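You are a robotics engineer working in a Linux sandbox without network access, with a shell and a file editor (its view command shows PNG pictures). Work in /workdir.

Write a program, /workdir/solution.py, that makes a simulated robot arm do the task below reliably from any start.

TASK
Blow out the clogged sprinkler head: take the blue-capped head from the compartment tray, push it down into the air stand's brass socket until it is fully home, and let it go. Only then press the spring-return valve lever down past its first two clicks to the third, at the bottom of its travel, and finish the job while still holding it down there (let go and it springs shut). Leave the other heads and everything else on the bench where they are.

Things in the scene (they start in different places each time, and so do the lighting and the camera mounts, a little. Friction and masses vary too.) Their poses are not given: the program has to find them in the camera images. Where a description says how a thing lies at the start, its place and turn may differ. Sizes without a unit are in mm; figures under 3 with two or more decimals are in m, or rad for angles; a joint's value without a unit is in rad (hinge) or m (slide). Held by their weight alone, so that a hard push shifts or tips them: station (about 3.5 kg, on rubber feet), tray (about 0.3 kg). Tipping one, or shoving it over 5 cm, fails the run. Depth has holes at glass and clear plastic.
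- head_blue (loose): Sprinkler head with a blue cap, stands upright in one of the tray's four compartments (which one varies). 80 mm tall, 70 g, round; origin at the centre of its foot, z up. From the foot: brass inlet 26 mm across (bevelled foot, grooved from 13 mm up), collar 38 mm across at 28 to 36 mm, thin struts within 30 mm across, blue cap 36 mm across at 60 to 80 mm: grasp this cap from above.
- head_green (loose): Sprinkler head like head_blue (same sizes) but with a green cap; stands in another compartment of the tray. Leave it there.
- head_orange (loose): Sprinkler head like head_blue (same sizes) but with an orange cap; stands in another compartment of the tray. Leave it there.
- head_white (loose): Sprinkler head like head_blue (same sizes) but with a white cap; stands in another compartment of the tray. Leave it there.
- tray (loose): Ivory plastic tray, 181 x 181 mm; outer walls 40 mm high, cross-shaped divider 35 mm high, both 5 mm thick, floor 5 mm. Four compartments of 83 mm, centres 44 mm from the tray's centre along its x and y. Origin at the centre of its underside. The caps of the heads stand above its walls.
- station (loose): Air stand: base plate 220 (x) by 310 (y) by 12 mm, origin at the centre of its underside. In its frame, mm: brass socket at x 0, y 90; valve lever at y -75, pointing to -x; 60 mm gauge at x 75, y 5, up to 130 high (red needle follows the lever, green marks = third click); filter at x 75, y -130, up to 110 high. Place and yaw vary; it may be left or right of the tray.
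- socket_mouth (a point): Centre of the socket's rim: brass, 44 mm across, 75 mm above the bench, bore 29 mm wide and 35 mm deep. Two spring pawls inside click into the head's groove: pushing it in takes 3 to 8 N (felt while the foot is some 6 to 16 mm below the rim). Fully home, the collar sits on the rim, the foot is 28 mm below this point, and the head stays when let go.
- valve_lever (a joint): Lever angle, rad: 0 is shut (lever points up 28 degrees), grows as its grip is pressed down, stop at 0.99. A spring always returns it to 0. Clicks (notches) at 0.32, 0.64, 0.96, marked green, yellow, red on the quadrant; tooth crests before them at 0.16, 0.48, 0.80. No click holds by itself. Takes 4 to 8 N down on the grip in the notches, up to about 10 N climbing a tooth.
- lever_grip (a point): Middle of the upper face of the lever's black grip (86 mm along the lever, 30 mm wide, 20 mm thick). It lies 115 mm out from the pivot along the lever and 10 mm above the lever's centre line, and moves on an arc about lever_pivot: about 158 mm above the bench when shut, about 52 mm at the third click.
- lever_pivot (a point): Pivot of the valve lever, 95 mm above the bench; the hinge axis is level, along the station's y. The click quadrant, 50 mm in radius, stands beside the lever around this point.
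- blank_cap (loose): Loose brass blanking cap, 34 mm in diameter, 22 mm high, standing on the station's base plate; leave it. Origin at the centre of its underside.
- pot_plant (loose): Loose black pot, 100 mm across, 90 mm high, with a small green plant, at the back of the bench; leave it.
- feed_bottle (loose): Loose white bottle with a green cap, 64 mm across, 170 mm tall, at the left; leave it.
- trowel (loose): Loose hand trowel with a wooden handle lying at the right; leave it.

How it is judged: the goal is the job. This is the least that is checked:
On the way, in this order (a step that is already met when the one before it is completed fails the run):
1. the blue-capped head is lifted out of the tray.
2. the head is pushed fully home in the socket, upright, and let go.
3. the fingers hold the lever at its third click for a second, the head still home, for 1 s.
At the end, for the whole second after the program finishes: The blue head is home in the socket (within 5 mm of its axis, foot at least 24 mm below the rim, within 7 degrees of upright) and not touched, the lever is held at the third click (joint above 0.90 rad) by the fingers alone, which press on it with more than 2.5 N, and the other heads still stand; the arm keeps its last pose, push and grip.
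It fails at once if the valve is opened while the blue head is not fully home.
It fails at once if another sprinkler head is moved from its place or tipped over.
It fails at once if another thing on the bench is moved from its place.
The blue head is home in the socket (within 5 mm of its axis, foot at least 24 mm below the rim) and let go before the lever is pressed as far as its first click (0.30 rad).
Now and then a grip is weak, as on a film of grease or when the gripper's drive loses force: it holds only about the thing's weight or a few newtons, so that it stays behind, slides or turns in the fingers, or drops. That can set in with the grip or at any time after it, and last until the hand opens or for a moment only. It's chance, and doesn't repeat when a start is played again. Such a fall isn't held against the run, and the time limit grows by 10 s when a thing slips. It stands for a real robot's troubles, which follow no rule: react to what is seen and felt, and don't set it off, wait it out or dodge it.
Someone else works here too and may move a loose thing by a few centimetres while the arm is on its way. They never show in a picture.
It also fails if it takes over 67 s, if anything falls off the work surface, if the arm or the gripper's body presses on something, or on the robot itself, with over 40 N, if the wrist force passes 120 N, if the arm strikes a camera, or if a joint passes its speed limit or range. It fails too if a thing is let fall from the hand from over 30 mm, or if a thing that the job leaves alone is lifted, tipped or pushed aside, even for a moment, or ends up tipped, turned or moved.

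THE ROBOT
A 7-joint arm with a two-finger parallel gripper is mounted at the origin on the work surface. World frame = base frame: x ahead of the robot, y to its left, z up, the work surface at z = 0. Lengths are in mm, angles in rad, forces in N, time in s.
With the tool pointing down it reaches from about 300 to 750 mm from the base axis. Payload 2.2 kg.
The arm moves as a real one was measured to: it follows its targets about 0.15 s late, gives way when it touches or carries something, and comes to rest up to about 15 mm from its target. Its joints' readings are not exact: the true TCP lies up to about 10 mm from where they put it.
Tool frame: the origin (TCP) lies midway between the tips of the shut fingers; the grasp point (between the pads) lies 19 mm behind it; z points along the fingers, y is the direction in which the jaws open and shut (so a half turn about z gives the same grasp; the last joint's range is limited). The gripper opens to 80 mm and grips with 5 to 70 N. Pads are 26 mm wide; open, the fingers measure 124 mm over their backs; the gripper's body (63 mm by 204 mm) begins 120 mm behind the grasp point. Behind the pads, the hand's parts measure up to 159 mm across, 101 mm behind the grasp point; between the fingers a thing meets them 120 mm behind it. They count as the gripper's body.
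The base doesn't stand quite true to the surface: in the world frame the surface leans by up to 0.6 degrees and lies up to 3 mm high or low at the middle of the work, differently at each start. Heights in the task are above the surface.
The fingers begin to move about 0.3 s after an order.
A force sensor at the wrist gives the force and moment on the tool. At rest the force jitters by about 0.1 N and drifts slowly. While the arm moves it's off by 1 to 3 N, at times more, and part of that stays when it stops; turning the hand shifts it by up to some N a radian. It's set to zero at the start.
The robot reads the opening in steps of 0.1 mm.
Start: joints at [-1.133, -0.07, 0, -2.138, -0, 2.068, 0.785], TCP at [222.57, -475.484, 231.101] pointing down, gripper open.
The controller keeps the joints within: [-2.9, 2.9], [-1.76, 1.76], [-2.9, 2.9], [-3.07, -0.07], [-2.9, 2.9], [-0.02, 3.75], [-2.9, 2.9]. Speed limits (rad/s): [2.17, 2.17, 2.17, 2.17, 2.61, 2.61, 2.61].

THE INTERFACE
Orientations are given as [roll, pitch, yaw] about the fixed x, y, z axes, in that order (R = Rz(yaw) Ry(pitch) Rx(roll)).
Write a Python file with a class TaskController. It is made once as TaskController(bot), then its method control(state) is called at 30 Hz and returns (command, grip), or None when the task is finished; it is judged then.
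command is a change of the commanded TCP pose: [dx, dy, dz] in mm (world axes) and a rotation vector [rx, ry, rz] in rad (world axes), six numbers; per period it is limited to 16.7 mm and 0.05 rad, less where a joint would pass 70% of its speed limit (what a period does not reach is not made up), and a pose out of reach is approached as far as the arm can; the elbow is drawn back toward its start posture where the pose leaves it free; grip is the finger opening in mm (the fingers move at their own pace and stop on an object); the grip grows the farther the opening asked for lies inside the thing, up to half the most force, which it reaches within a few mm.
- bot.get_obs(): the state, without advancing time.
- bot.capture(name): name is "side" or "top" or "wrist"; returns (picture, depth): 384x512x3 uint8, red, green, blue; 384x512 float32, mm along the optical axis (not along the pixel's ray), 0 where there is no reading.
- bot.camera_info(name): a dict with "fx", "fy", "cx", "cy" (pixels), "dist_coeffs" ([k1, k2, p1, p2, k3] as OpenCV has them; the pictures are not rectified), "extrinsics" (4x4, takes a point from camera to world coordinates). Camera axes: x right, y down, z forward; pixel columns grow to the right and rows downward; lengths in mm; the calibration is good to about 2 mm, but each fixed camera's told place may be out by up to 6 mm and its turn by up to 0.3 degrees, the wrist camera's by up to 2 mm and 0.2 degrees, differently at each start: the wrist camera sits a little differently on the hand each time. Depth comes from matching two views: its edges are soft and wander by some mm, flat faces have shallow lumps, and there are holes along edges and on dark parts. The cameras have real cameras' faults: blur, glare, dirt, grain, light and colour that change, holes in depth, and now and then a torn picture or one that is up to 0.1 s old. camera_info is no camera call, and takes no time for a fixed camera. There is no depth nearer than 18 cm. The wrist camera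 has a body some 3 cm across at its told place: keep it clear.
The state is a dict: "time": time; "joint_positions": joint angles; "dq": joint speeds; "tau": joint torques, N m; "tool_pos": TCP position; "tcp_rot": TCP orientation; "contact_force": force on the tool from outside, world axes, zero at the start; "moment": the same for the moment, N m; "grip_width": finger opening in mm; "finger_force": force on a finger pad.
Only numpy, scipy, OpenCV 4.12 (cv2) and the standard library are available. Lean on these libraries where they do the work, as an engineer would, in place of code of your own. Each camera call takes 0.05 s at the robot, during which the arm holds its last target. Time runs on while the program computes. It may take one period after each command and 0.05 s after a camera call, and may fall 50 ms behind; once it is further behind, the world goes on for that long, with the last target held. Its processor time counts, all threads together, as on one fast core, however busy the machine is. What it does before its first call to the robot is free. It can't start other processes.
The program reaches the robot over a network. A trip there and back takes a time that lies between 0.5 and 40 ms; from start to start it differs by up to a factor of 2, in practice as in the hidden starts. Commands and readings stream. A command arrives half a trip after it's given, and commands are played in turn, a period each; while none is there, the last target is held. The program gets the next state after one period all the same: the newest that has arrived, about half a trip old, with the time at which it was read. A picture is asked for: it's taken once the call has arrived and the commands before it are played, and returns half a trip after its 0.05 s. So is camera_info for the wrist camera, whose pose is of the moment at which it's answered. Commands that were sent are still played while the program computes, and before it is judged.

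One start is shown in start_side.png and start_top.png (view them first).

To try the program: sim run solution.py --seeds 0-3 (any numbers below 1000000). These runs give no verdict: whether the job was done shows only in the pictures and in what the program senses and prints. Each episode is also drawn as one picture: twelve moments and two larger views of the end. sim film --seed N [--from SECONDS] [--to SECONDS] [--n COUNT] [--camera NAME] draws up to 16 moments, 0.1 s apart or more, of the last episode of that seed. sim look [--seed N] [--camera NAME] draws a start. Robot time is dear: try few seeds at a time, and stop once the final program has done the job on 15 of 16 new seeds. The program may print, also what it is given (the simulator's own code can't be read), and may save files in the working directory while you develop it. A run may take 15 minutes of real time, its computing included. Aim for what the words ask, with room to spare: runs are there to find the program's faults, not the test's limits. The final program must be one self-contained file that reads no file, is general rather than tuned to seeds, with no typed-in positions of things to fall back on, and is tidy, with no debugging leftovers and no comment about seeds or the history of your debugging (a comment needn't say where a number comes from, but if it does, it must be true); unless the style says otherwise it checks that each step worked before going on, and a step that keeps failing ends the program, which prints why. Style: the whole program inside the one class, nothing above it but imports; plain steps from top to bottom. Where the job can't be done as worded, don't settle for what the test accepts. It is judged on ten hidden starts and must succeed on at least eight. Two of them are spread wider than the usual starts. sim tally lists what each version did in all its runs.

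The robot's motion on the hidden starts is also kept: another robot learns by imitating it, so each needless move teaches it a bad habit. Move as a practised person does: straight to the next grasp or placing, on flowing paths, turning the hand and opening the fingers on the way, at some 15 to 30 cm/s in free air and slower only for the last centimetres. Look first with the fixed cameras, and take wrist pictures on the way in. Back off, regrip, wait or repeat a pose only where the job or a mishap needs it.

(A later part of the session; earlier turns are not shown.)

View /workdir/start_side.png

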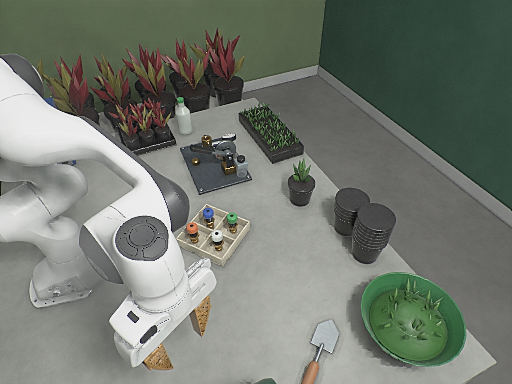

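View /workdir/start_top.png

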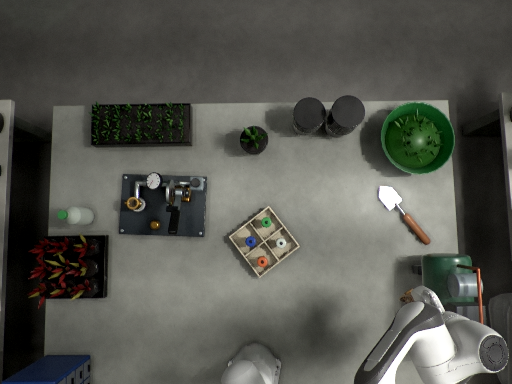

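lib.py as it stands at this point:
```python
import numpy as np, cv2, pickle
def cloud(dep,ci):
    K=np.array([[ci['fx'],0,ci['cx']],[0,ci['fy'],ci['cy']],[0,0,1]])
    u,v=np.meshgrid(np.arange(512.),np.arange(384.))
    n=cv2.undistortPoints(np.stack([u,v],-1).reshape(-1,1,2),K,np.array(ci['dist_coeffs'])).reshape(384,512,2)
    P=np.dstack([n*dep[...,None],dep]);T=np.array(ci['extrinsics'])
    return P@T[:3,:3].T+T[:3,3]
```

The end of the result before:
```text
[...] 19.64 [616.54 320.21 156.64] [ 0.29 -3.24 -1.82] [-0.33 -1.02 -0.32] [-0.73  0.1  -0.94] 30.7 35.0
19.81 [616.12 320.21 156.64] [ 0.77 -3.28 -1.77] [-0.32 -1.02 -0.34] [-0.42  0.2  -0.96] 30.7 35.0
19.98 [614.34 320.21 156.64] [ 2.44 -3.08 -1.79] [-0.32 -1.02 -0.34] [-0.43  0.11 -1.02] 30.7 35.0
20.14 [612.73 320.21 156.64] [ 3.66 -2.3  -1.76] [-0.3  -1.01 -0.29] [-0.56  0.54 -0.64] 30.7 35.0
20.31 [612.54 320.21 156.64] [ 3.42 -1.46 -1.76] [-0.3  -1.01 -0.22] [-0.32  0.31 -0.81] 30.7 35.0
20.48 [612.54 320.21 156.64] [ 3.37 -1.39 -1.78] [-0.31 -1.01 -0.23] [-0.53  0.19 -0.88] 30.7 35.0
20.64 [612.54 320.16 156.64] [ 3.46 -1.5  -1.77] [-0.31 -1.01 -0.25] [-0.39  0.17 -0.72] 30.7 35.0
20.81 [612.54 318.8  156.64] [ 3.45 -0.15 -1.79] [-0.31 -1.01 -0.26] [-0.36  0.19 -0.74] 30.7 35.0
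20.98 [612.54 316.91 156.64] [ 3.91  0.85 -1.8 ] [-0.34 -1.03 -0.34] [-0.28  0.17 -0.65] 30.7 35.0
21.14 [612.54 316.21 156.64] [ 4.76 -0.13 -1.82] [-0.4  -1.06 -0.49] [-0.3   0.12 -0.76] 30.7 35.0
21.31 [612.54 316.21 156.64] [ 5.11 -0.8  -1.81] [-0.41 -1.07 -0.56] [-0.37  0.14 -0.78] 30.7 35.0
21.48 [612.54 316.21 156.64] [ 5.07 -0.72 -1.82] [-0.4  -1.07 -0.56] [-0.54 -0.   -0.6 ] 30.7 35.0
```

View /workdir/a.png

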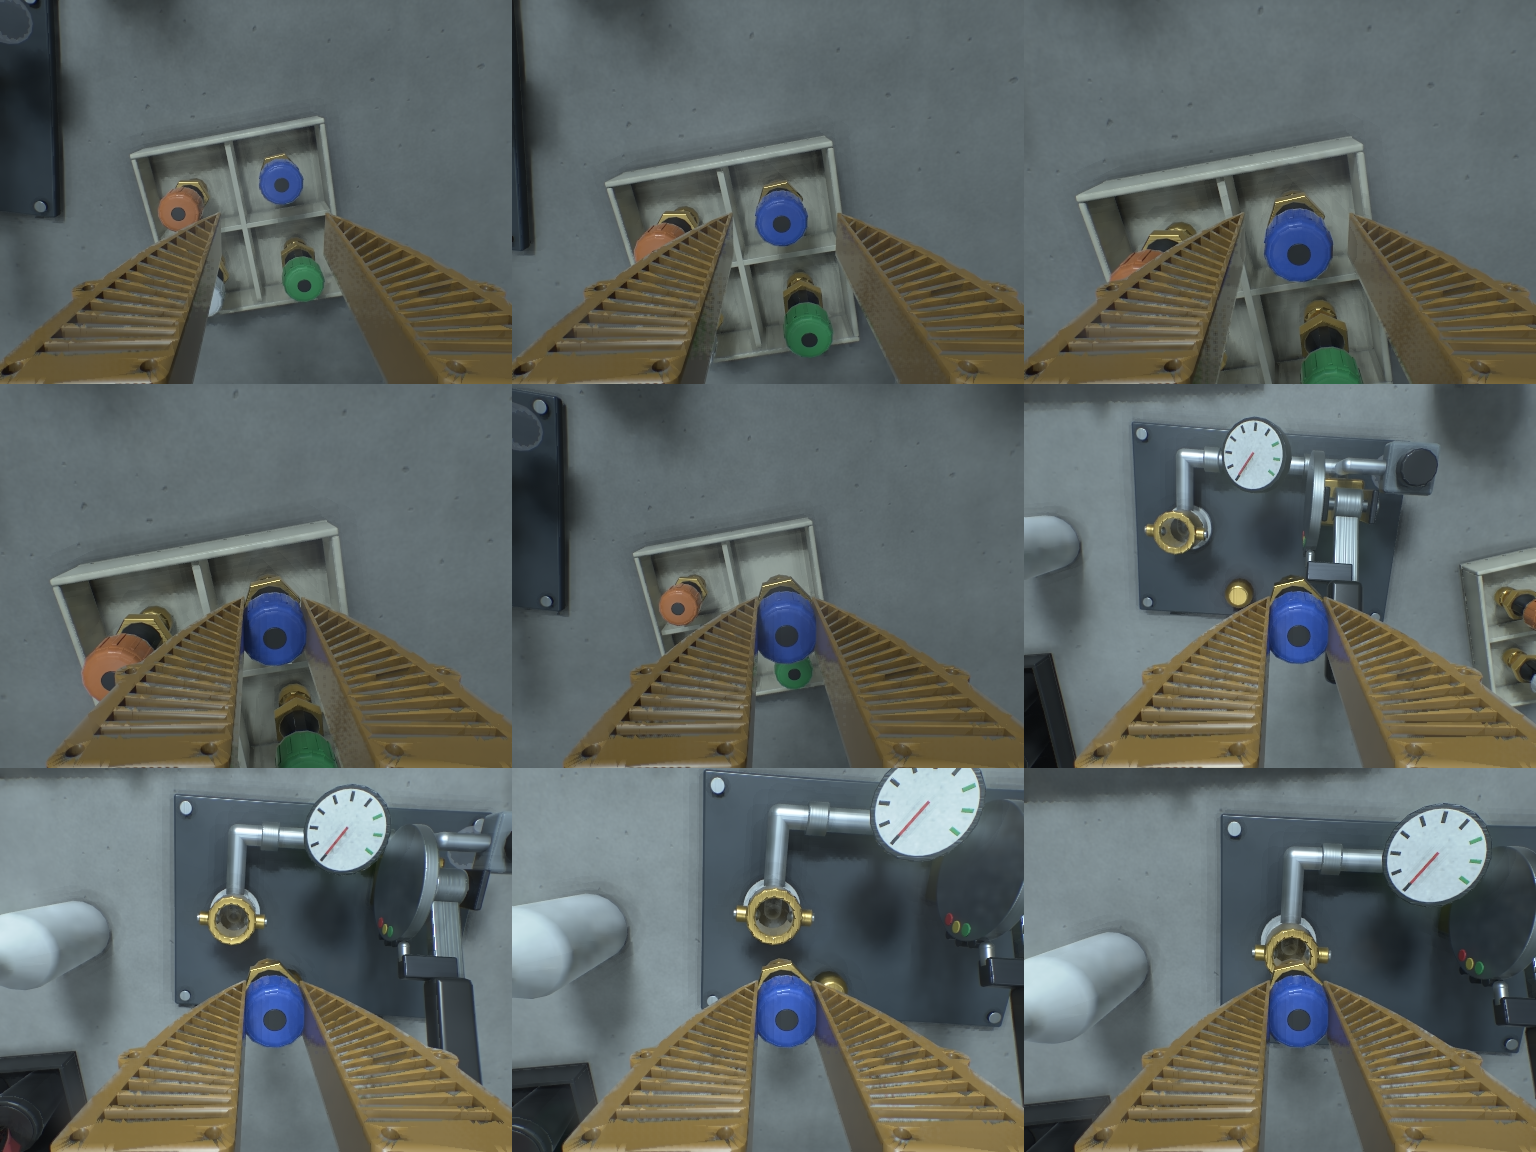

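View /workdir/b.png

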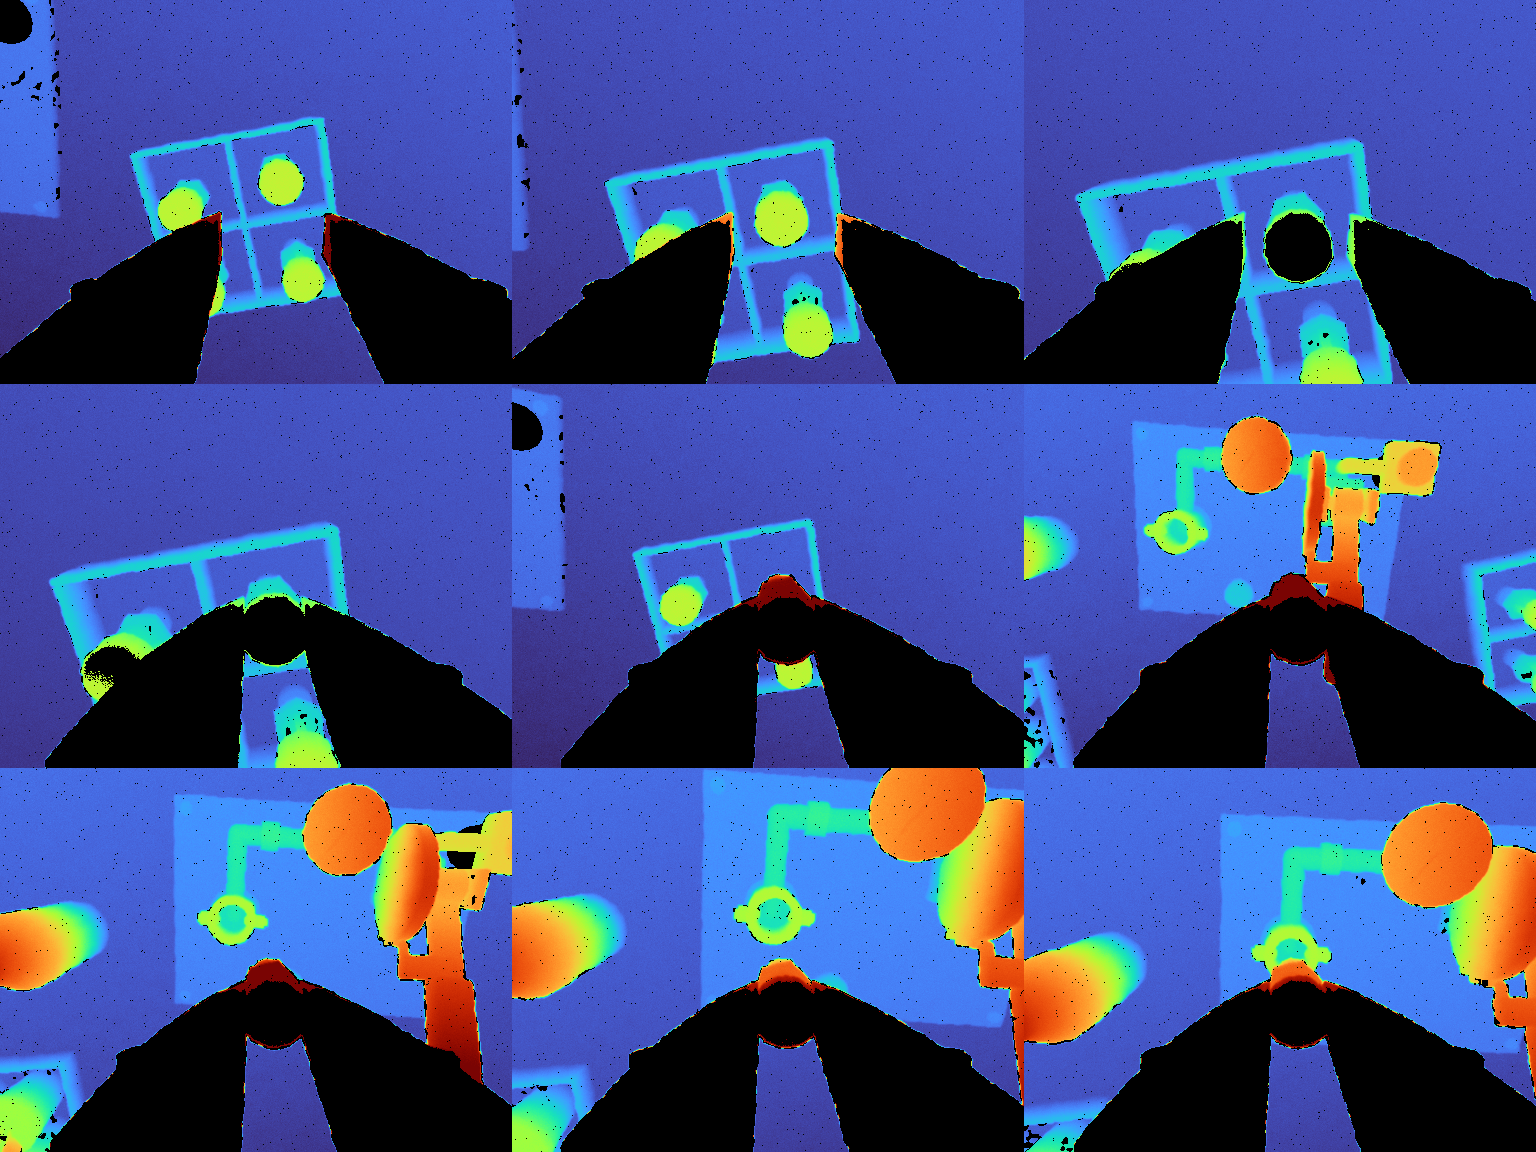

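```bash
cd /workdir; cat > v4.py <<'E'
from lib import *
from scipy.spatial.transform import Rotation as Rot
np.set_printoptions(precision=2,suppress=True,linewidth=200)
L,P=pickle.load(open('d/probe2.pkl','rb'))
O=[]
for k,((im,dep),ci,a,b,c_) in enumerate(P):
    Q=cloud(dep,ci);p=Q[dep>0];lvl=12 if k>4 else 0
    q=p[::10];z0=np.median(q[:,2]);q=q[abs(q[:,2]-z0)<6]
    for tol in (4,3,2,2):
        c=np.linalg.lstsq(np.c_[q[:,:2],np.ones(len(q))],q[:,2],rcond=None)[0]
        q=p[::10];q=q[abs(q[:,2]-q[:,:2]@c[:2]-c[2])<tol]
    h=Q[...,2]-Q[...,:2]@c[:2]-c[2]
    R=Rot.from_euler('xyz',c_['tcp_rot']).as_matrix();T=ci['extrinsics']
    f=im.astype(float)
    print(k,'tilt',np.degrees(c[:2]),'cam',R.T@(T[:3,3]-c_['tool_pos']),len(q))
    if k<2:
        m=((f[...,2]-f[...,:2].max(2))/(f.sum(2)+30)>.12)&(dep>0);top=np.median(h[m]);cc=Q[m].mean(0)
        m=(abs(h-top)<4)&(np.linalg.norm(Q-cc,axis=2)<30)&(dep>0);print(' cap',top,Q[m].mean(0))
    if k>4:
        m=(np.linalg.norm(Q[...,:2]-[618,312],axis=2)<35)&(h>50)&(h<80)&(dep>0);top=np.percentile(h[m],70);m&=abs(h-top)<3
        print(' ring',top,Q[m].mean(0),cv2.minEnclosingCircle(Q[m][:,:2].astype('f4')))
        v,u=np.nonzero(m);v=int(v.mean());u=int(u.mean())
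        A=cv2.resize(im[v-45:v+145,u-48:u+48,::-1],None,fx=4,fy=4,interpolation=cv2.INTER_CUBIC)
        M=cv2.resize(m[v-45:v+145,u-48:u+48].astype('u1'),None,fx=4,fy=4,interpolation=0)
        B=A.copy();cv2.drawContours(B,cv2.findContours(M,cv2.RETR_LIST,1)[0],-1,(0,0,255),1)
        O.append(np.vstack([A,B[:360]]))
cv2.imwrite('a.png',np.hstack(O))
print(R.T@T[:3,:3])
for st,p,y in L:
    if 8.3<st['time']<9: print(st['time'],st['tool_pos'],st['grip_width'],st['finger_force'],st['contact_force'])
E
python3 v4.py
```

View /workdir/a.png

```text
0 tilt [ 1.11 -0.63] cam [  70.42  -12.08 -185.67] 11059
 cap 84.91938466635412 [ 534.34 -152.03   89.14]
1 tilt [ 1.12 -0.58] cam [  70.42  -12.09 -185.68] 11478
 cap 84.88397907354758 [ 534.69 -150.79   88.9 ]
2 tilt [ 1.08 -0.54] cam [  70.41  -12.07 -185.66] 10800
3 tilt [ 1.15 -0.52] cam [  70.41  -12.09 -185.67] 11518
4 tilt [ 1.14 -0.61] cam [  70.43  -12.12 -185.68] 11938
5 tilt [ 1.57 -0.02] cam [  70.42  -12.08 -185.68] 8149
 ring 74.64944242487579 [628.91 310.08  82.92] ((629.9204711914062, 310.652587890625), 29.324825286865234)
6 tilt [-1.55 -0.91] cam [  70.42  -12.1  -185.69] 2490
 ring 66.00692285554173 [628.69 314.07  83.81] ((628.3680419921875, 313.1271667480469), 29.07855224609375)
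7 tilt [1.67 0.22] cam [  70.42  -12.09 -185.68] 4108
 ring 62.89984917477501 [626.77 313.85  84.38] ((614.8706665039062, 313.47698974609375), 32.64653015136719)
8 tilt [-1.13 -0.18] cam [  70.41  -12.1  -185.67] 3651
 ring 69.27300900612654 [633.56 314.47  84.34] ((627.1785888671875, 313.9068603515625), 29.02167320251465)
[[-0.   -0.97 -0.24]
 [ 1.   -0.   -0.  ]
 [-0.   -0.24  0.97]]
8.325 [ 532.99 -151.25   64.03] 32.634 35.00002021515684 [-0.55  0.55  1.23]
8.3583 [ 532.99 -151.26   64.03] 32.634 35.00005145629984 [-0.41  0.51  1.11]
8.3917 [ 533.   -151.26   64.03] 32.634 35.00003909692168 [-0.62  0.7   1.29]
8.425 [ 533.   -151.22   64.03] 32.634 35.00002616958227 [-0.49  0.73  1.43]
8.5083 [ 533.03 -151.28   64.04] 32.508 14.507168893536004 [-0.49  0.53  0.71]
8.5417 [ 532.99 -151.32   64.02] 33.641999999999996 6.813719186761773 [-0.37  0.41  0.49]
8.575 [ 532.99 -151.39   64.04] 33.894 5.657148004742751 [-0.37  0.28  0.39]
8.6083 [ 532.97 -151.46   64.02] 34.02 5.386331565377747 [-0.36  0.22  0.22]
8.6417 [ 532.97 -151.55   64.11] 34.02 5.3150767162878765 [-0.39  0.43 -0.71]
8.675 [ 533.16 -151.69   64.49] 34.02 5.295801413885783 [-0.62  0.37 -1.43]
8.7083 [ 533.73 -151.99   65.51] 34.02 5.290552059741458 [-0.47  0.16 -2.54]
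8.7417 [ 534.92 -152.45   67.47] 32.382 22.390849550229177 [-0.81  0.26 -3.01]
8.775 [ 536.75 -153.13   70.54] 30.87 35.0142045787652 [-0.98 -0.29 -2.21]
8.8083 [ 539.1  -153.98   74.88] 30.744 35.00028991315048 [-0.56  0.07 -2.34]
8.8417 [ 541.25 -154.76   80.44] 30.744 34.99998369865352 [-0.09 -0.34 -2.69]
8.875 [ 542.94 -155.44   87.17] 30.744 34.999942952999845 [ 0.62 -0.55 -2.19]
8.9083 [ 544.19 -156.04   95.01] 30.744 35.000016921549104 [ 0.17 -0.38 -2.5 ]
8.9417 [ 545.09 -156.51  103.76] 30.744 34.999971378128976 [-0.6  -0.12 -1.56]
8.975 [ 545.66 -156.93  113.23] 30.744 34.999947096803226 [ 0.52  0.68 -1.38]
```

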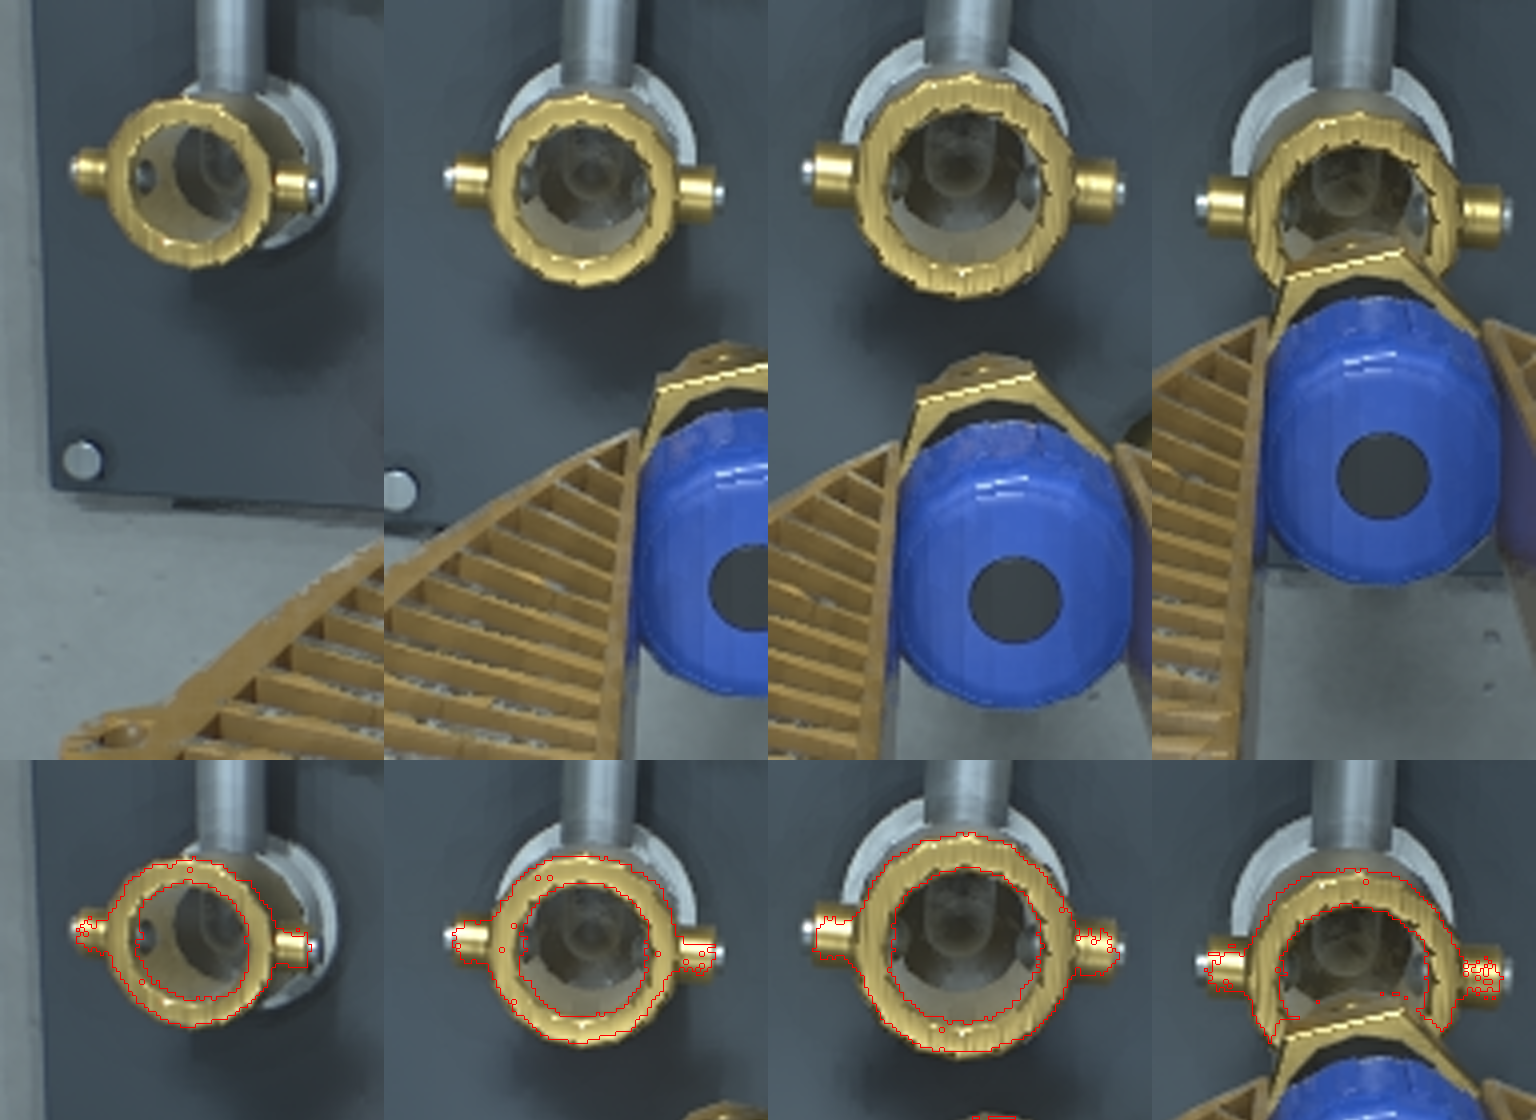

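```bash
cd /workdir; cat > solution.py <<'E'
from collections import deque
from types import SimpleNamespace

import cv2
import numpy as np
from scipy.optimize import least_squares
from scipy.spatial.transform import Rotation


class TaskController:
    """Seats the blue sprinkler head in the air stand, then holds the valve lever down.

    The steps are generators that yield one command per period. Units: mm, rad, N, s.
    """

    PERIOD = 1 / 30
    SPEED, ACCEL, BRAKE = 270.0, 900.0, 600.0
    UP = np.array([0.0, 0.0, 1.0])

    HEAD_HEIGHT, SEAT_DEPTH = 80.0, 28.0
    PLATE_HEIGHT, RIM_HEIGHT, RIM_RADIUS = 12.0, 75.0, 18.25
    SOCKET = np.array([0.0, 90.0, 75.0])        # in the stand's frame
    PIVOT = np.array([35.0, -75.0, 95.0])       # in the stand's frame
    LEVER_RISE, LEVER_TRAVEL = np.radians(28), 0.99

    OPEN, SHUT = 58.0, 0.0
    GRASP_DEPTH = 32.0                          # fingertips below the top of the cap
    PRESS_RADIUS = 122.0                        # fingertips out along the lever
    SEAT_FORCE, HOLD_FORCE = 16.0, 15.0

    def __init__(self, bot):
        cv2.setNumThreads(1)
        self.bot = bot
        self.random = np.random.default_rng(0)
        self._read(bot.get_obs())
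        self.cameras = {name: self._camera(name) for name in ("top", "wrist")}
        self.hand_eye = np.linalg.inv(self._matrix(self.pos, self.rot)) @ self.cameras["wrist"].pose
        self.ref_pos, self.ref_rot = self.pos.copy(), self.rot
        self.velocity, self.spin = np.zeros(3), np.zeros(3)
        self.trail = deque([(self.ref_pos, self.ref_rot)] * 7, maxlen=7)
        self.last_error = np.zeros(6)
        self.opening = self.OPEN
        self.steps = self._job()

    def control(self, state):
        self._read(state)
        try:
            return next(self.steps), self.opening
        except StopIteration:
            print("Done: the head is home and the lever is held at its stop.")
        except RuntimeError as reason:
            print(f"Gave up: {reason}.")
        return None

    # ---------------------------------------------------------------- the job

    def _job(self):
        self._survey()
        for _ in range(1):
            if ((yield from self._pick_head()) and (yield from self._carry_head())
                    and (yield from self._insert_head()) and (yield from self._release_head())):
                break
        else:
            raise RuntimeError("the head could not be seated in the socket")
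        yield from self._press_lever()

    def _survey(self):
        """Find the stand and the blue head with the top camera."""
        for _ in range(5):
            view = self._look("top")
            self.head = self._find_head(view)
            self.stand = self._find_stand(view, np.array([550.0, 0.0]), (250, 480), np.radians(np.arange(-60, 61, 4)))
            if self.head is not None and self.stand is not None:
                self.normal = view.normal
                self.socket = self.stand.origin + self.stand.rot.apply(self.SOCKET)
                self.obstacles = view.points[(view.height > 25) & (view.height < 200)]
                return
        raise RuntimeError("the top camera does not show both the stand and the blue head")

    def _pick_head(self):
        rot = self._hand_down(self.stand.yaw)
        above = np.r_[self.head[:2], self.head[2] + 130]
        yield from self._move(above, rot, until=lambda: self._away(above) < 110)
        for gap in (100, 55, 22):
            yield from self._move(self.head + 8 * self.UP, rot, until=lambda: self.pos[2] < self.head[2] + gap, climb=150)
            view = self._look("wrist")
            head = self._find_head(view)
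            if head is not None:
                self.head, self.normal = head, view.normal
                rot = self._hand_down(self.stand.yaw)
        grasp = self.head - self.GRASP_DEPTH * self.normal
        yield from self._move(np.r_[grasp[:2], self.head[2] + 8], rot, until=lambda: self._miss(grasp) < 4)
        yield from self._move(grasp, rot, climb=90, until=lambda: self.pos[2] < grasp[2] + 8)
        self.opening = self.SHUT
        yield from self._move(grasp, rot, until=lambda: self.squeeze > 20, timeout=1.0)
        self.cap = self.rot.inv().apply(self.head - self.pos)
        view = self._look("wrist")
        self.foot = self.cap + [0, 0, self.HEAD_HEIGHT]
        self.foot[1] = 0
        return 26 < self.width < 40

    def _carry_head(self):
        rot = self._hand_down(self.stand.yaw)
        level = self._highest_between(self.pos, self.socket) + 28 + self.foot[2]
        clear = self.pos[2] + 70
        yield from self._move(np.r_[self.ref_pos[:2], level], rot, until=lambda: self.ref_pos[2] > clear)
        yield from self._move(np.r_[self.socket[:2], level], rot, until=lambda: self._away(self.socket) < 85)
        self._update_stand(self._look("wrist"))
        return self.width > 26

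    def _insert_head(self):
        for gap in (55, 22):
            rot = self._hand_down(self.stand.yaw)
            mouth = self.socket - rot.apply(self.foot)
            yield from self._move(mouth + (gap - 14) * self.UP, rot, climb=180,
                                  until=lambda: self.pos[2] < mouth[2] + gap and self._miss(mouth) < gap - 18)
            self._update_socket(self._look("wrist"))
        mouth = self.socket - rot.apply(self.foot)
        yield from self._move(mouth + 5 * self.UP, rot, climb=50, timeout=2.0,
                              until=lambda: self._miss(self.socket - self.rot.apply(self.foot)) < 1.0)
        self.tare = self.force.copy()
        yield from self._move(mouth - 20 * self.normal, rot, climb=40,
                              until=lambda: self.pos[2] < mouth[2] - 2 or self.force[2] - self.tare[2] > 4)
        yield from self._move(mouth - 60 * self.normal, rot, climb=40, track=0,
                              until=lambda: self.force[2] - self.tare[2] > self.SEAT_FORCE, timeout=2.0)
        return self.pos[2] < mouth[2] - 20

    def _release_head(self):
        self.opening = self.OPEN
        rest = self.pos.copy()
        yield from self._move(rest, self.ref_rot, track=0, until=lambda: self.width > 46)
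        top = self.socket[2] + self.HEAD_HEIGHT - self.SEAT_DEPTH
        yield from self._move(np.r_[rest[:2], top + 75], self.ref_rot, until=lambda: self.pos[2] > top + 10)
        view = self._look("wrist")
        head = self._find_head(view)
        self._update_stand(view)
        return head is not None

    def _press_lever(self):
        self.opening = self.SHUT
        rot = self._hand_down(self.stand.yaw)
        start, bottom = self._lever_point(0), self._lever_point(self.LEVER_TRAVEL)
        yield from self._move(start + 30 * self.UP, rot, until=lambda: self._away(start) < 15)
        yield from self._move(start, rot, climb=90, until=lambda: self.ref_pos[2] < start[2] + 12)
        self.tare = self.force.copy()
        angle = 0.0
        while not (self.force[2] - self.tare[2] > self.HOLD_FORCE and self.pos[2] < bottom[2] + 10):
            if angle > 1.4 or self.force[2] - self.tare[2] > 30:
                raise RuntimeError("lever")
            angle += (0.75 if self.pos[2] > bottom[2] + 25 else 0.25) * self.PERIOD
            yield self._step(self._lever_point(angle), rot, track=[1, 1, 0, 1, 1, 1])
        yield from self._move(self.ref_pos, rot, track=0, until=lambda: False, timeout=1.4)

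    # ---------------------------------------------------------------- geometry

    def _lever_point(self, angle):
        """TCP position at which the edge of the shut fingertips holds the lever at this angle."""
        rise = self.LEVER_RISE - min(angle, self.LEVER_TRAVEL)
        edge = 11 * np.sign(rise)
        out = (self.PRESS_RADIUS + edge) * np.cos(rise) - 10 * np.sin(rise) - edge
        up = (self.PRESS_RADIUS + edge) * np.sin(rise) + 10 * np.cos(rise)
        up -= self.PRESS_RADIUS * max(angle - self.LEVER_TRAVEL, 0)
        offset = self.PIVOT - self.SOCKET + [-out, 0, up]
        return self.socket + self._hand_down(self.stand.yaw).apply(offset * [1, -1, -1])

    def _hand_down(self, yaw):
        """Hand orientation square to the bench."""
        return Rotation.from_rotvec(np.cross(self.UP, self.normal)) * Rotation.from_euler("xyz", [np.pi, 0, yaw])

    def _highest_between(self, start, end):
        line, offsets = (end - start)[:2], self.obstacles[:, :2] - start[:2]
        along = np.clip(offsets @ line / max(line @ line, 1), 0, 1)
        near = np.linalg.norm(offsets - along[:, None] * line, axis=1) < 65
        return self.obstacles[near, 2].max(initial=self.socket[2] + 15)

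    def _away(self, goal):
        return np.linalg.norm((goal - self.ref_pos)[:2])

    def _miss(self, goal):
        return np.linalg.norm((goal - self.pos)[:2])

    @staticmethod
    def _matrix(pos, rot):
        return np.block([[rot.as_matrix(), pos[:, None]], [np.zeros(3), 1]])

    @staticmethod
    def _limit(vector, length):
        return vector * min(1.0, length / max(np.linalg.norm(vector), 1e-9))

    # ---------------------------------------------------------------- motion

    def _read(self, state):
        self.time = state["time"]
        self.pos = np.array(state["tool_pos"], float)
        self.rot = Rotation.from_euler("xyz", state["tcp_rot"])
        self.force = np.array(state["contact_force"], float)
        self.width, self.squeeze = state["grip_width"], state["finger_force"]

    def _move(self, goal, rot, until, timeout=6.0, **options):
        """Head for a pose until the condition holds (True) or time is up (False); the next move takes over the speed."""
        deadline = self.time + timeout
        while not until():
            if self.time > deadline:
                return False
            yield self._step(goal, rot, **options)
        return True

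    def _step(self, goal, rot, climb=SPEED, track=1):
        """Advance the reference pose by a period, and correct the arm's drift from it on the tracked axes."""
        gap = goal - self.ref_pos
        wanted = np.r_[self._approach(gap[:2], self.SPEED, self.BRAKE), self._approach(gap[2:], climb, self.BRAKE)]
        self.velocity += self._limit(self._limit(wanted, self.SPEED) - self.velocity, self.ACCEL * self.PERIOD)
        wanted = self._approach((rot * self.ref_rot.inv()).as_rotvec(), 1.1, 3.0)
        self.spin += self._limit(wanted - self.spin, 4.0 * self.PERIOD)

        # The arm runs late, so it is compared with where the reference was a few periods ago.
        due_pos = np.mean([pos for pos, _ in self.trail][:5], axis=0)
        error = np.r_[due_pos - self.pos, (self.trail[2][1] * self.rot.inv()).as_rotvec()]
        correction = np.multiply(track, 0.12 * error + 0.3 * (error - self.last_error))
        self.last_error = error

        self.ref_pos = self.ref_pos + self.velocity * self.PERIOD
        self.ref_rot = Rotation.from_rotvec(self.spin * self.PERIOD) * self.ref_rot
        self.trail.append((self.ref_pos, self.ref_rot))
        return np.r_[self.velocity, self.spin] * self.PERIOD + correction

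    # ---------------------------------------------------------------- vision

    def _camera(self, name):
        info = self.bot.camera_info(name)
        matrix = np.array([[info["fx"], 0, info["cx"]], [0, info["fy"], info["cy"]], [0, 0, 1]])
        pixels = np.dstack(np.meshgrid(np.arange(512), np.arange(384))).astype(np.float32)
        flat = cv2.undistortPoints(pixels.reshape(-1, 1, 2), matrix, np.array(info["dist_coeffs"], float))
        rays = np.dstack([flat.reshape(pixels.shape), np.ones(pixels.shape[:2], np.float32)])
        return SimpleNamespace(rays=rays, pose=np.array(info["extrinsics"], float))

    def _look(self, name):
        """Take a picture: world points, their heights over the bench (NaN without depth) and the blue pixels."""
        picture, depth = self.bot.capture(name)
        before = self.time, self.pos, self.rot
        self._read(self.bot.get_obs())
        self.trail.extend([self.trail[-1]] * int((self.time - before[0]) / self.PERIOD + 0.4))
        pose = self.cameras[name].pose
        if name == "wrist":
            back = 0.05 / max(self.time - before[0], 0.05)
            rot = Rotation.from_rotvec(back * (before[2] * self.rot.inv()).as_rotvec()) * self.rot
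            pose = self._matrix(self.pos + back * (before[1] - self.pos), rot) @ self.hand_eye
        local = self.cameras[name].rays * np.where(depth > 0, depth, np.nan)[..., None]
        points = cv2.transform(local, pose[:3])
        plane = self._fit_bench(points[::6, ::6].reshape(-1, 3), 1.5 if name == "wrist" else 4.0)
        height = cv2.transform(points, np.array([[-plane[0], -plane[1], 1, -plane[2]]]))
        grey = np.median(picture[::6, ::6][abs(height[::6, ::6]) < 5], axis=0) + 1
        red, green, blue = cv2.split(cv2.blur(picture, (3, 3)) * (128 / grey).astype(np.float32))
        normal = np.array([-plane[0], -plane[1], 1])
        return SimpleNamespace(points=points, local=local, height=height, plane=plane, pose=pose,
                               normal=normal / np.linalg.norm(normal),
                               blue=blue - np.maximum(red, green) > 0.11 * (red + green + blue + 60))

    def _fit_bench(self, points, tolerance):
        """Plane z = a x + b y + c of the bench, by RANSAC."""
        points = points[abs(points[:, 2]) < 50].astype(float)
        if len(points) < 50:
            raise RuntimeError("the camera does not show the bench")
        terms, z = np.c_[points[:, :2], np.ones(len(points))], points[:, 2]
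        picks = self.random.integers(len(z), size=(80, 3))
        planes = (np.linalg.pinv(terms[picks]) @ z[picks, None])[..., 0]
        plane = planes[(abs(planes @ terms.T - z) < tolerance).sum(axis=1).argmax()]
        for _ in range(2):
            inside = abs(terms @ plane - z) < 1.5 * tolerance
            plane = np.linalg.lstsq(terms[inside], z[inside], rcond=None)[0]
        if np.mean(abs(terms @ plane - z - self.PLATE_HEIGHT) < 2.5) > 0.05:    # it was the stand's plate
            plane[2] -= self.PLATE_HEIGHT
        return plane

    def _find_head(self, view):
        """Centre of the top of the blue cap, or None."""
        count, labels, stats, _ = cv2.connectedComponentsWithStats((view.blue & (view.height > 15)).astype(np.uint8))
        for label in 1 + np.argsort(-stats[1:, cv2.CC_STAT_AREA])[:6]:
            blob = labels == label
            points = view.points[blob]
            centre = np.median(points, axis=0)
            if len(points) < 25 or not 10 < np.percentile(np.linalg.norm((points - centre)[:, :2], axis=1), 80) < 24:
                continue
            top = np.percentile(view.height[blob], 65)
            face = view.points[abs(view.height - top) < 4]
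            return face[np.linalg.norm((face - centre)[:, :2], axis=1) < 28].mean(axis=0, dtype=float)
        return None

    def _stand_heights(self, x, y):
        """Coarse height map of the stand in its own frame: plate, socket, gauge, filter, quadrant, shut lever."""
        out = self.PIVOT[0] - x
        return np.select(
            [(abs(y + 75) < 15) & (out > -10) & (out < 138), (abs(y + 45) < 6) & (abs(out) < 45),
             np.hypot(x - 75, y + 130) < 24, np.hypot(x - 75, y - 5) < 30, np.hypot(x, y - 90) < 23,
             (abs(x) < 110) & (abs(y) < 155)],
            [106 + out * np.tan(self.LEVER_RISE), 130, 100, 122, 65, self.PLATE_HEIGHT])

    def _find_stand(self, view, centre, reach, yaws):
        """Match the stand's height map within reach (x, y) of a centre; None if nothing fits."""
        cell, half = 5, 41
        size = np.array(reach) // cell + half
        seen = np.isfinite(view.height)
        stride = 1 if len(yaws) > 20 else 5
        index = np.rint((view.points[seen][::stride, :2] - centre) / cell).astype(int) + size
        inside = ((index >= 0) & (index <= 2 * size)).all(axis=1)
        grid = np.full(2 * size + 1, -1, np.float32)
        np.maximum.at(grid, tuple(index[inside].T), np.sqrt(np.clip(view.height[seen][::stride][inside], 0, 200)))
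        known = ((grid >= 0) & (grid < 14)).astype(np.float32)
        grid *= known
        across, along = np.mgrid[-half:half + 1, -half:half + 1] * np.float32(cell)
        fits = []
        for yaw in yaws:
            x, y = np.cos(yaw) * across + np.sin(yaw) * along, np.cos(yaw) * along - np.sin(yaw) * across
            mask = ((abs(x) < 122) & (abs(y) < 165)).astype(np.float32)
            model = np.sqrt(self._stand_heights(x, y)).astype(np.float32)
            squares, products, expected, cells = (
                cv2.matchTemplate(image, template, cv2.TM_CCORR)
                for image, template in ((grid ** 2, mask), (grid, model), (known, model ** 2), (known, mask)))
            cost, _, (column, row), _ = cv2.minMaxLoc((squares - 2 * products + expected + 1000) / (cells + 1))
            fits.append((cost, yaw, row, column))
        cost, yaw, row, column = min(fits)
        xy = centre + cell * (np.array([row, column]) + half - size)
        return SimpleNamespace(origin=np.r_[xy, view.plane @ [*xy, 1]], yaw=yaw, rot=Rotation.from_euler("z", yaw), cost=cost)

    def _update_stand(self, view):
        stand = self._find_stand(view, self.stand.origin[:2], (60, 60), self.stand.yaw + np.radians(np.arange(-12, 13, 2)))
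        if stand is not None:
            self.stand = stand
            self.socket = stand.origin + stand.rot.apply(self.SOCKET)

    def _update_socket(self, view):
        """Fit a circle to what shows of the socket's rim."""
        points = view.points[abs(view.height - self.RIM_HEIGHT) < 2.5].astype(float)
        centre = self.socket[:2]
        for reach in (38, 25):
            rim = points[np.linalg.norm(points[:, :2] - centre, axis=1) < reach]
            if len(rim) < 120:
                return False
            fit = least_squares(lambda c: np.linalg.norm(rim[:, :2] - c, axis=1) - self.RIM_RADIUS, centre, loss="soft_l1", f_scale=3)
            centre = fit.x
        self.socket, self.normal = np.r_[centre, np.median(rim[:, 2])], view.normal
        return True
E
cat > wrap.txt <<'E'

import pickle, sys, time as _t
_Base = TaskController
class _Bot:
    def __init__(s,b,o): s.b=b; s.o=o
    def get_obs(s): return s.b.get_obs()
    def camera_info(s,n):
        r=s.b.camera_info(n); s.o.INFO[n]=r; return r
    def capture(s,n):
        r=s.b.capture(n); s.o.RAW=r; return r
class TaskController(_Base):
    def __init__(s,bot):
        np.set_printoptions(precision=2,suppress=True,linewidth=200)
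        s.LOG=[];s.PICS=[];s.INFO={}
        _Base.__init__(s,_Bot(bot,s))
    def control(s,st):
        r=_Base.control(s,st)
        g=s.steps;ph=[]
        while g is not None and g.gi_frame is not None:
            if g.gi_code.co_name not in('_move','_job'): ph.append('%s:%d'%(g.gi_code.co_name,g.gi_frame.f_lineno))
            g=g.gi_yieldfrom
        s.LOG.append((st,s.ref_pos.copy(),s.ref_rot.as_rotvec(),'/'.join(ph),r))
        if r is None:
            k='%.2f'%s.INFO['top']['extrinsics'][0][3];print('KEY',k)
            pickle.dump((s.LOG,s.PICS,s.INFO,s.hand_eye),open('d/r_%s.pkl'%k,'wb'))
        return r
    def _look(s,n):
        t=s.time;v=_Base._look(s,n);s.PICS.append((n,t,s.time,s.RAW,v.pose,v.plane));return v
def _tr(n,extra):
    f=getattr(_Base,n,None)
    if f is None: return
    def g(s,*a,**k):
        r=f(s,*a,**k);print('%.2f'%s.time,n,extra(s,r));return r
    setattr(TaskController,n,g)
_tr('_find_head',lambda s,r:r)
_tr('_find_stand',lambda s,r:r and (r.origin,round(float(np.degrees(r.yaw)),1),round(getattr(r,'cost',0),2)))
_tr('_update_socket',lambda s,r:(r,s.socket))
_tr('_update_hold',lambda s,r:(r,s.hold))
E
cat > go.sh <<'E'
#!/bin/bash
# usage: go.sh seeds [extra]
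cat solution.py wrap.txt $2 > dbg.py
sim run dbg.py --seeds $1 > out.txt; sed -e 's/array//g; s/np.float64//g; s/namespace//g' out.txt
awk '/^seed [0-9]+:/{s=$2+0} /KEY/{system("mv d/r_"$2".pkl d/run"s".pkl")}' out.txt
E
chmod +x go.sh
cat > lg.py <<'E'
from lib import *
import sys
from scipy.spatial.transform import Rotation as Rot
np.set_printoptions(precision=1,suppress=True,linewidth=200,floatmode='fixed')
L,P,I,HE=pickle.load(open(f'd/run{sys.argv[1]}.pkl','rb'))
a,b,k=(float(sys.argv[2]),float(sys.argv[3]),int(sys.argv[4])) if len(sys.argv)>2 else (0,99,3)
for st,p,r,ph,c in L[::k]:
    if a<=st['time']<=b: print('%.2f'%st['time'],st['tool_pos'],st['tool_pos']-p,np.degrees((Rot.from_euler('xyz',st['tcp_rot'])*Rot.from_rotvec(r).inv()).as_rotvec()),'F',st['contact_force'],'%.1f %.0f'%(st['grip_width'],st['finger_force']),ph)
E
./go.sh 7; python3 lg.py 7
```

```text
seed 7: stopped at 0.05 s: the program stopped with an error, or used up its computing time (0.05 s)
  peaks (forces smoothed over 0.04 s; joint_speed as a share of its limit): {'wrist_N': 0.04, 'joint_speed': 0.0}
  printed:
    Traceback (most recent call last):
      File "/workdir/dbg.py", line 359, in control
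        r=_Base.control(s,st)
      File "/workdir/dbg.py", line 48, in control
        return next(self.steps), self.opening
               ~~~~^^^^^^^^^^^^
      File "/workdir/dbg.py", line 60, in _job
        if ((yield from self._pick_head()) and (yield from self._carry_head())
             ^^^^^^^^^^^^^^^^^^^^^^^^^^^^
      File "/workdir/dbg.py", line 83, in _pick_head
        yield from self._move(above, rot, until=lambda: self._away(above) < 110)
      File "/workdir/dbg.py", line 205, in _move
        yield self._step(goal, rot, **options)
              ~~~~~~~~~~^^^^^^^^^^^^^^^^^^^^^^
      File "/workdir/dbg.py", line 211, in _step
        wanted = np.r_[self._approach(gap[:2], self.SPEED, self.BRAKE), self._approach(gap[2:], climb, self.BRAKE)]
                       ^^^^^^^^^^^^^^
    AttributeError: 'TaskController' object has no attribute '_approach'
    0.05 _find_head [ 526.7  -144.93   84.32]
    0.05 _find_stand (([605.  , 225.  ,   4.86]), -8.0, 4.57)
1 run
Traceback (most recent call last):
  File "/workdir/lg.py", line 5, in <module>
    L,P,I,HE=pickle.load(open(f'd/run{sys.argv[1]}.pkl','rb'))
                         ~~~~^^^^^^^^^^^^^^^^^^^^^^^^^^^^^^^^
FileNotFoundError: [Errno 2] No such file or directory: 'd/run7.pkl'
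```

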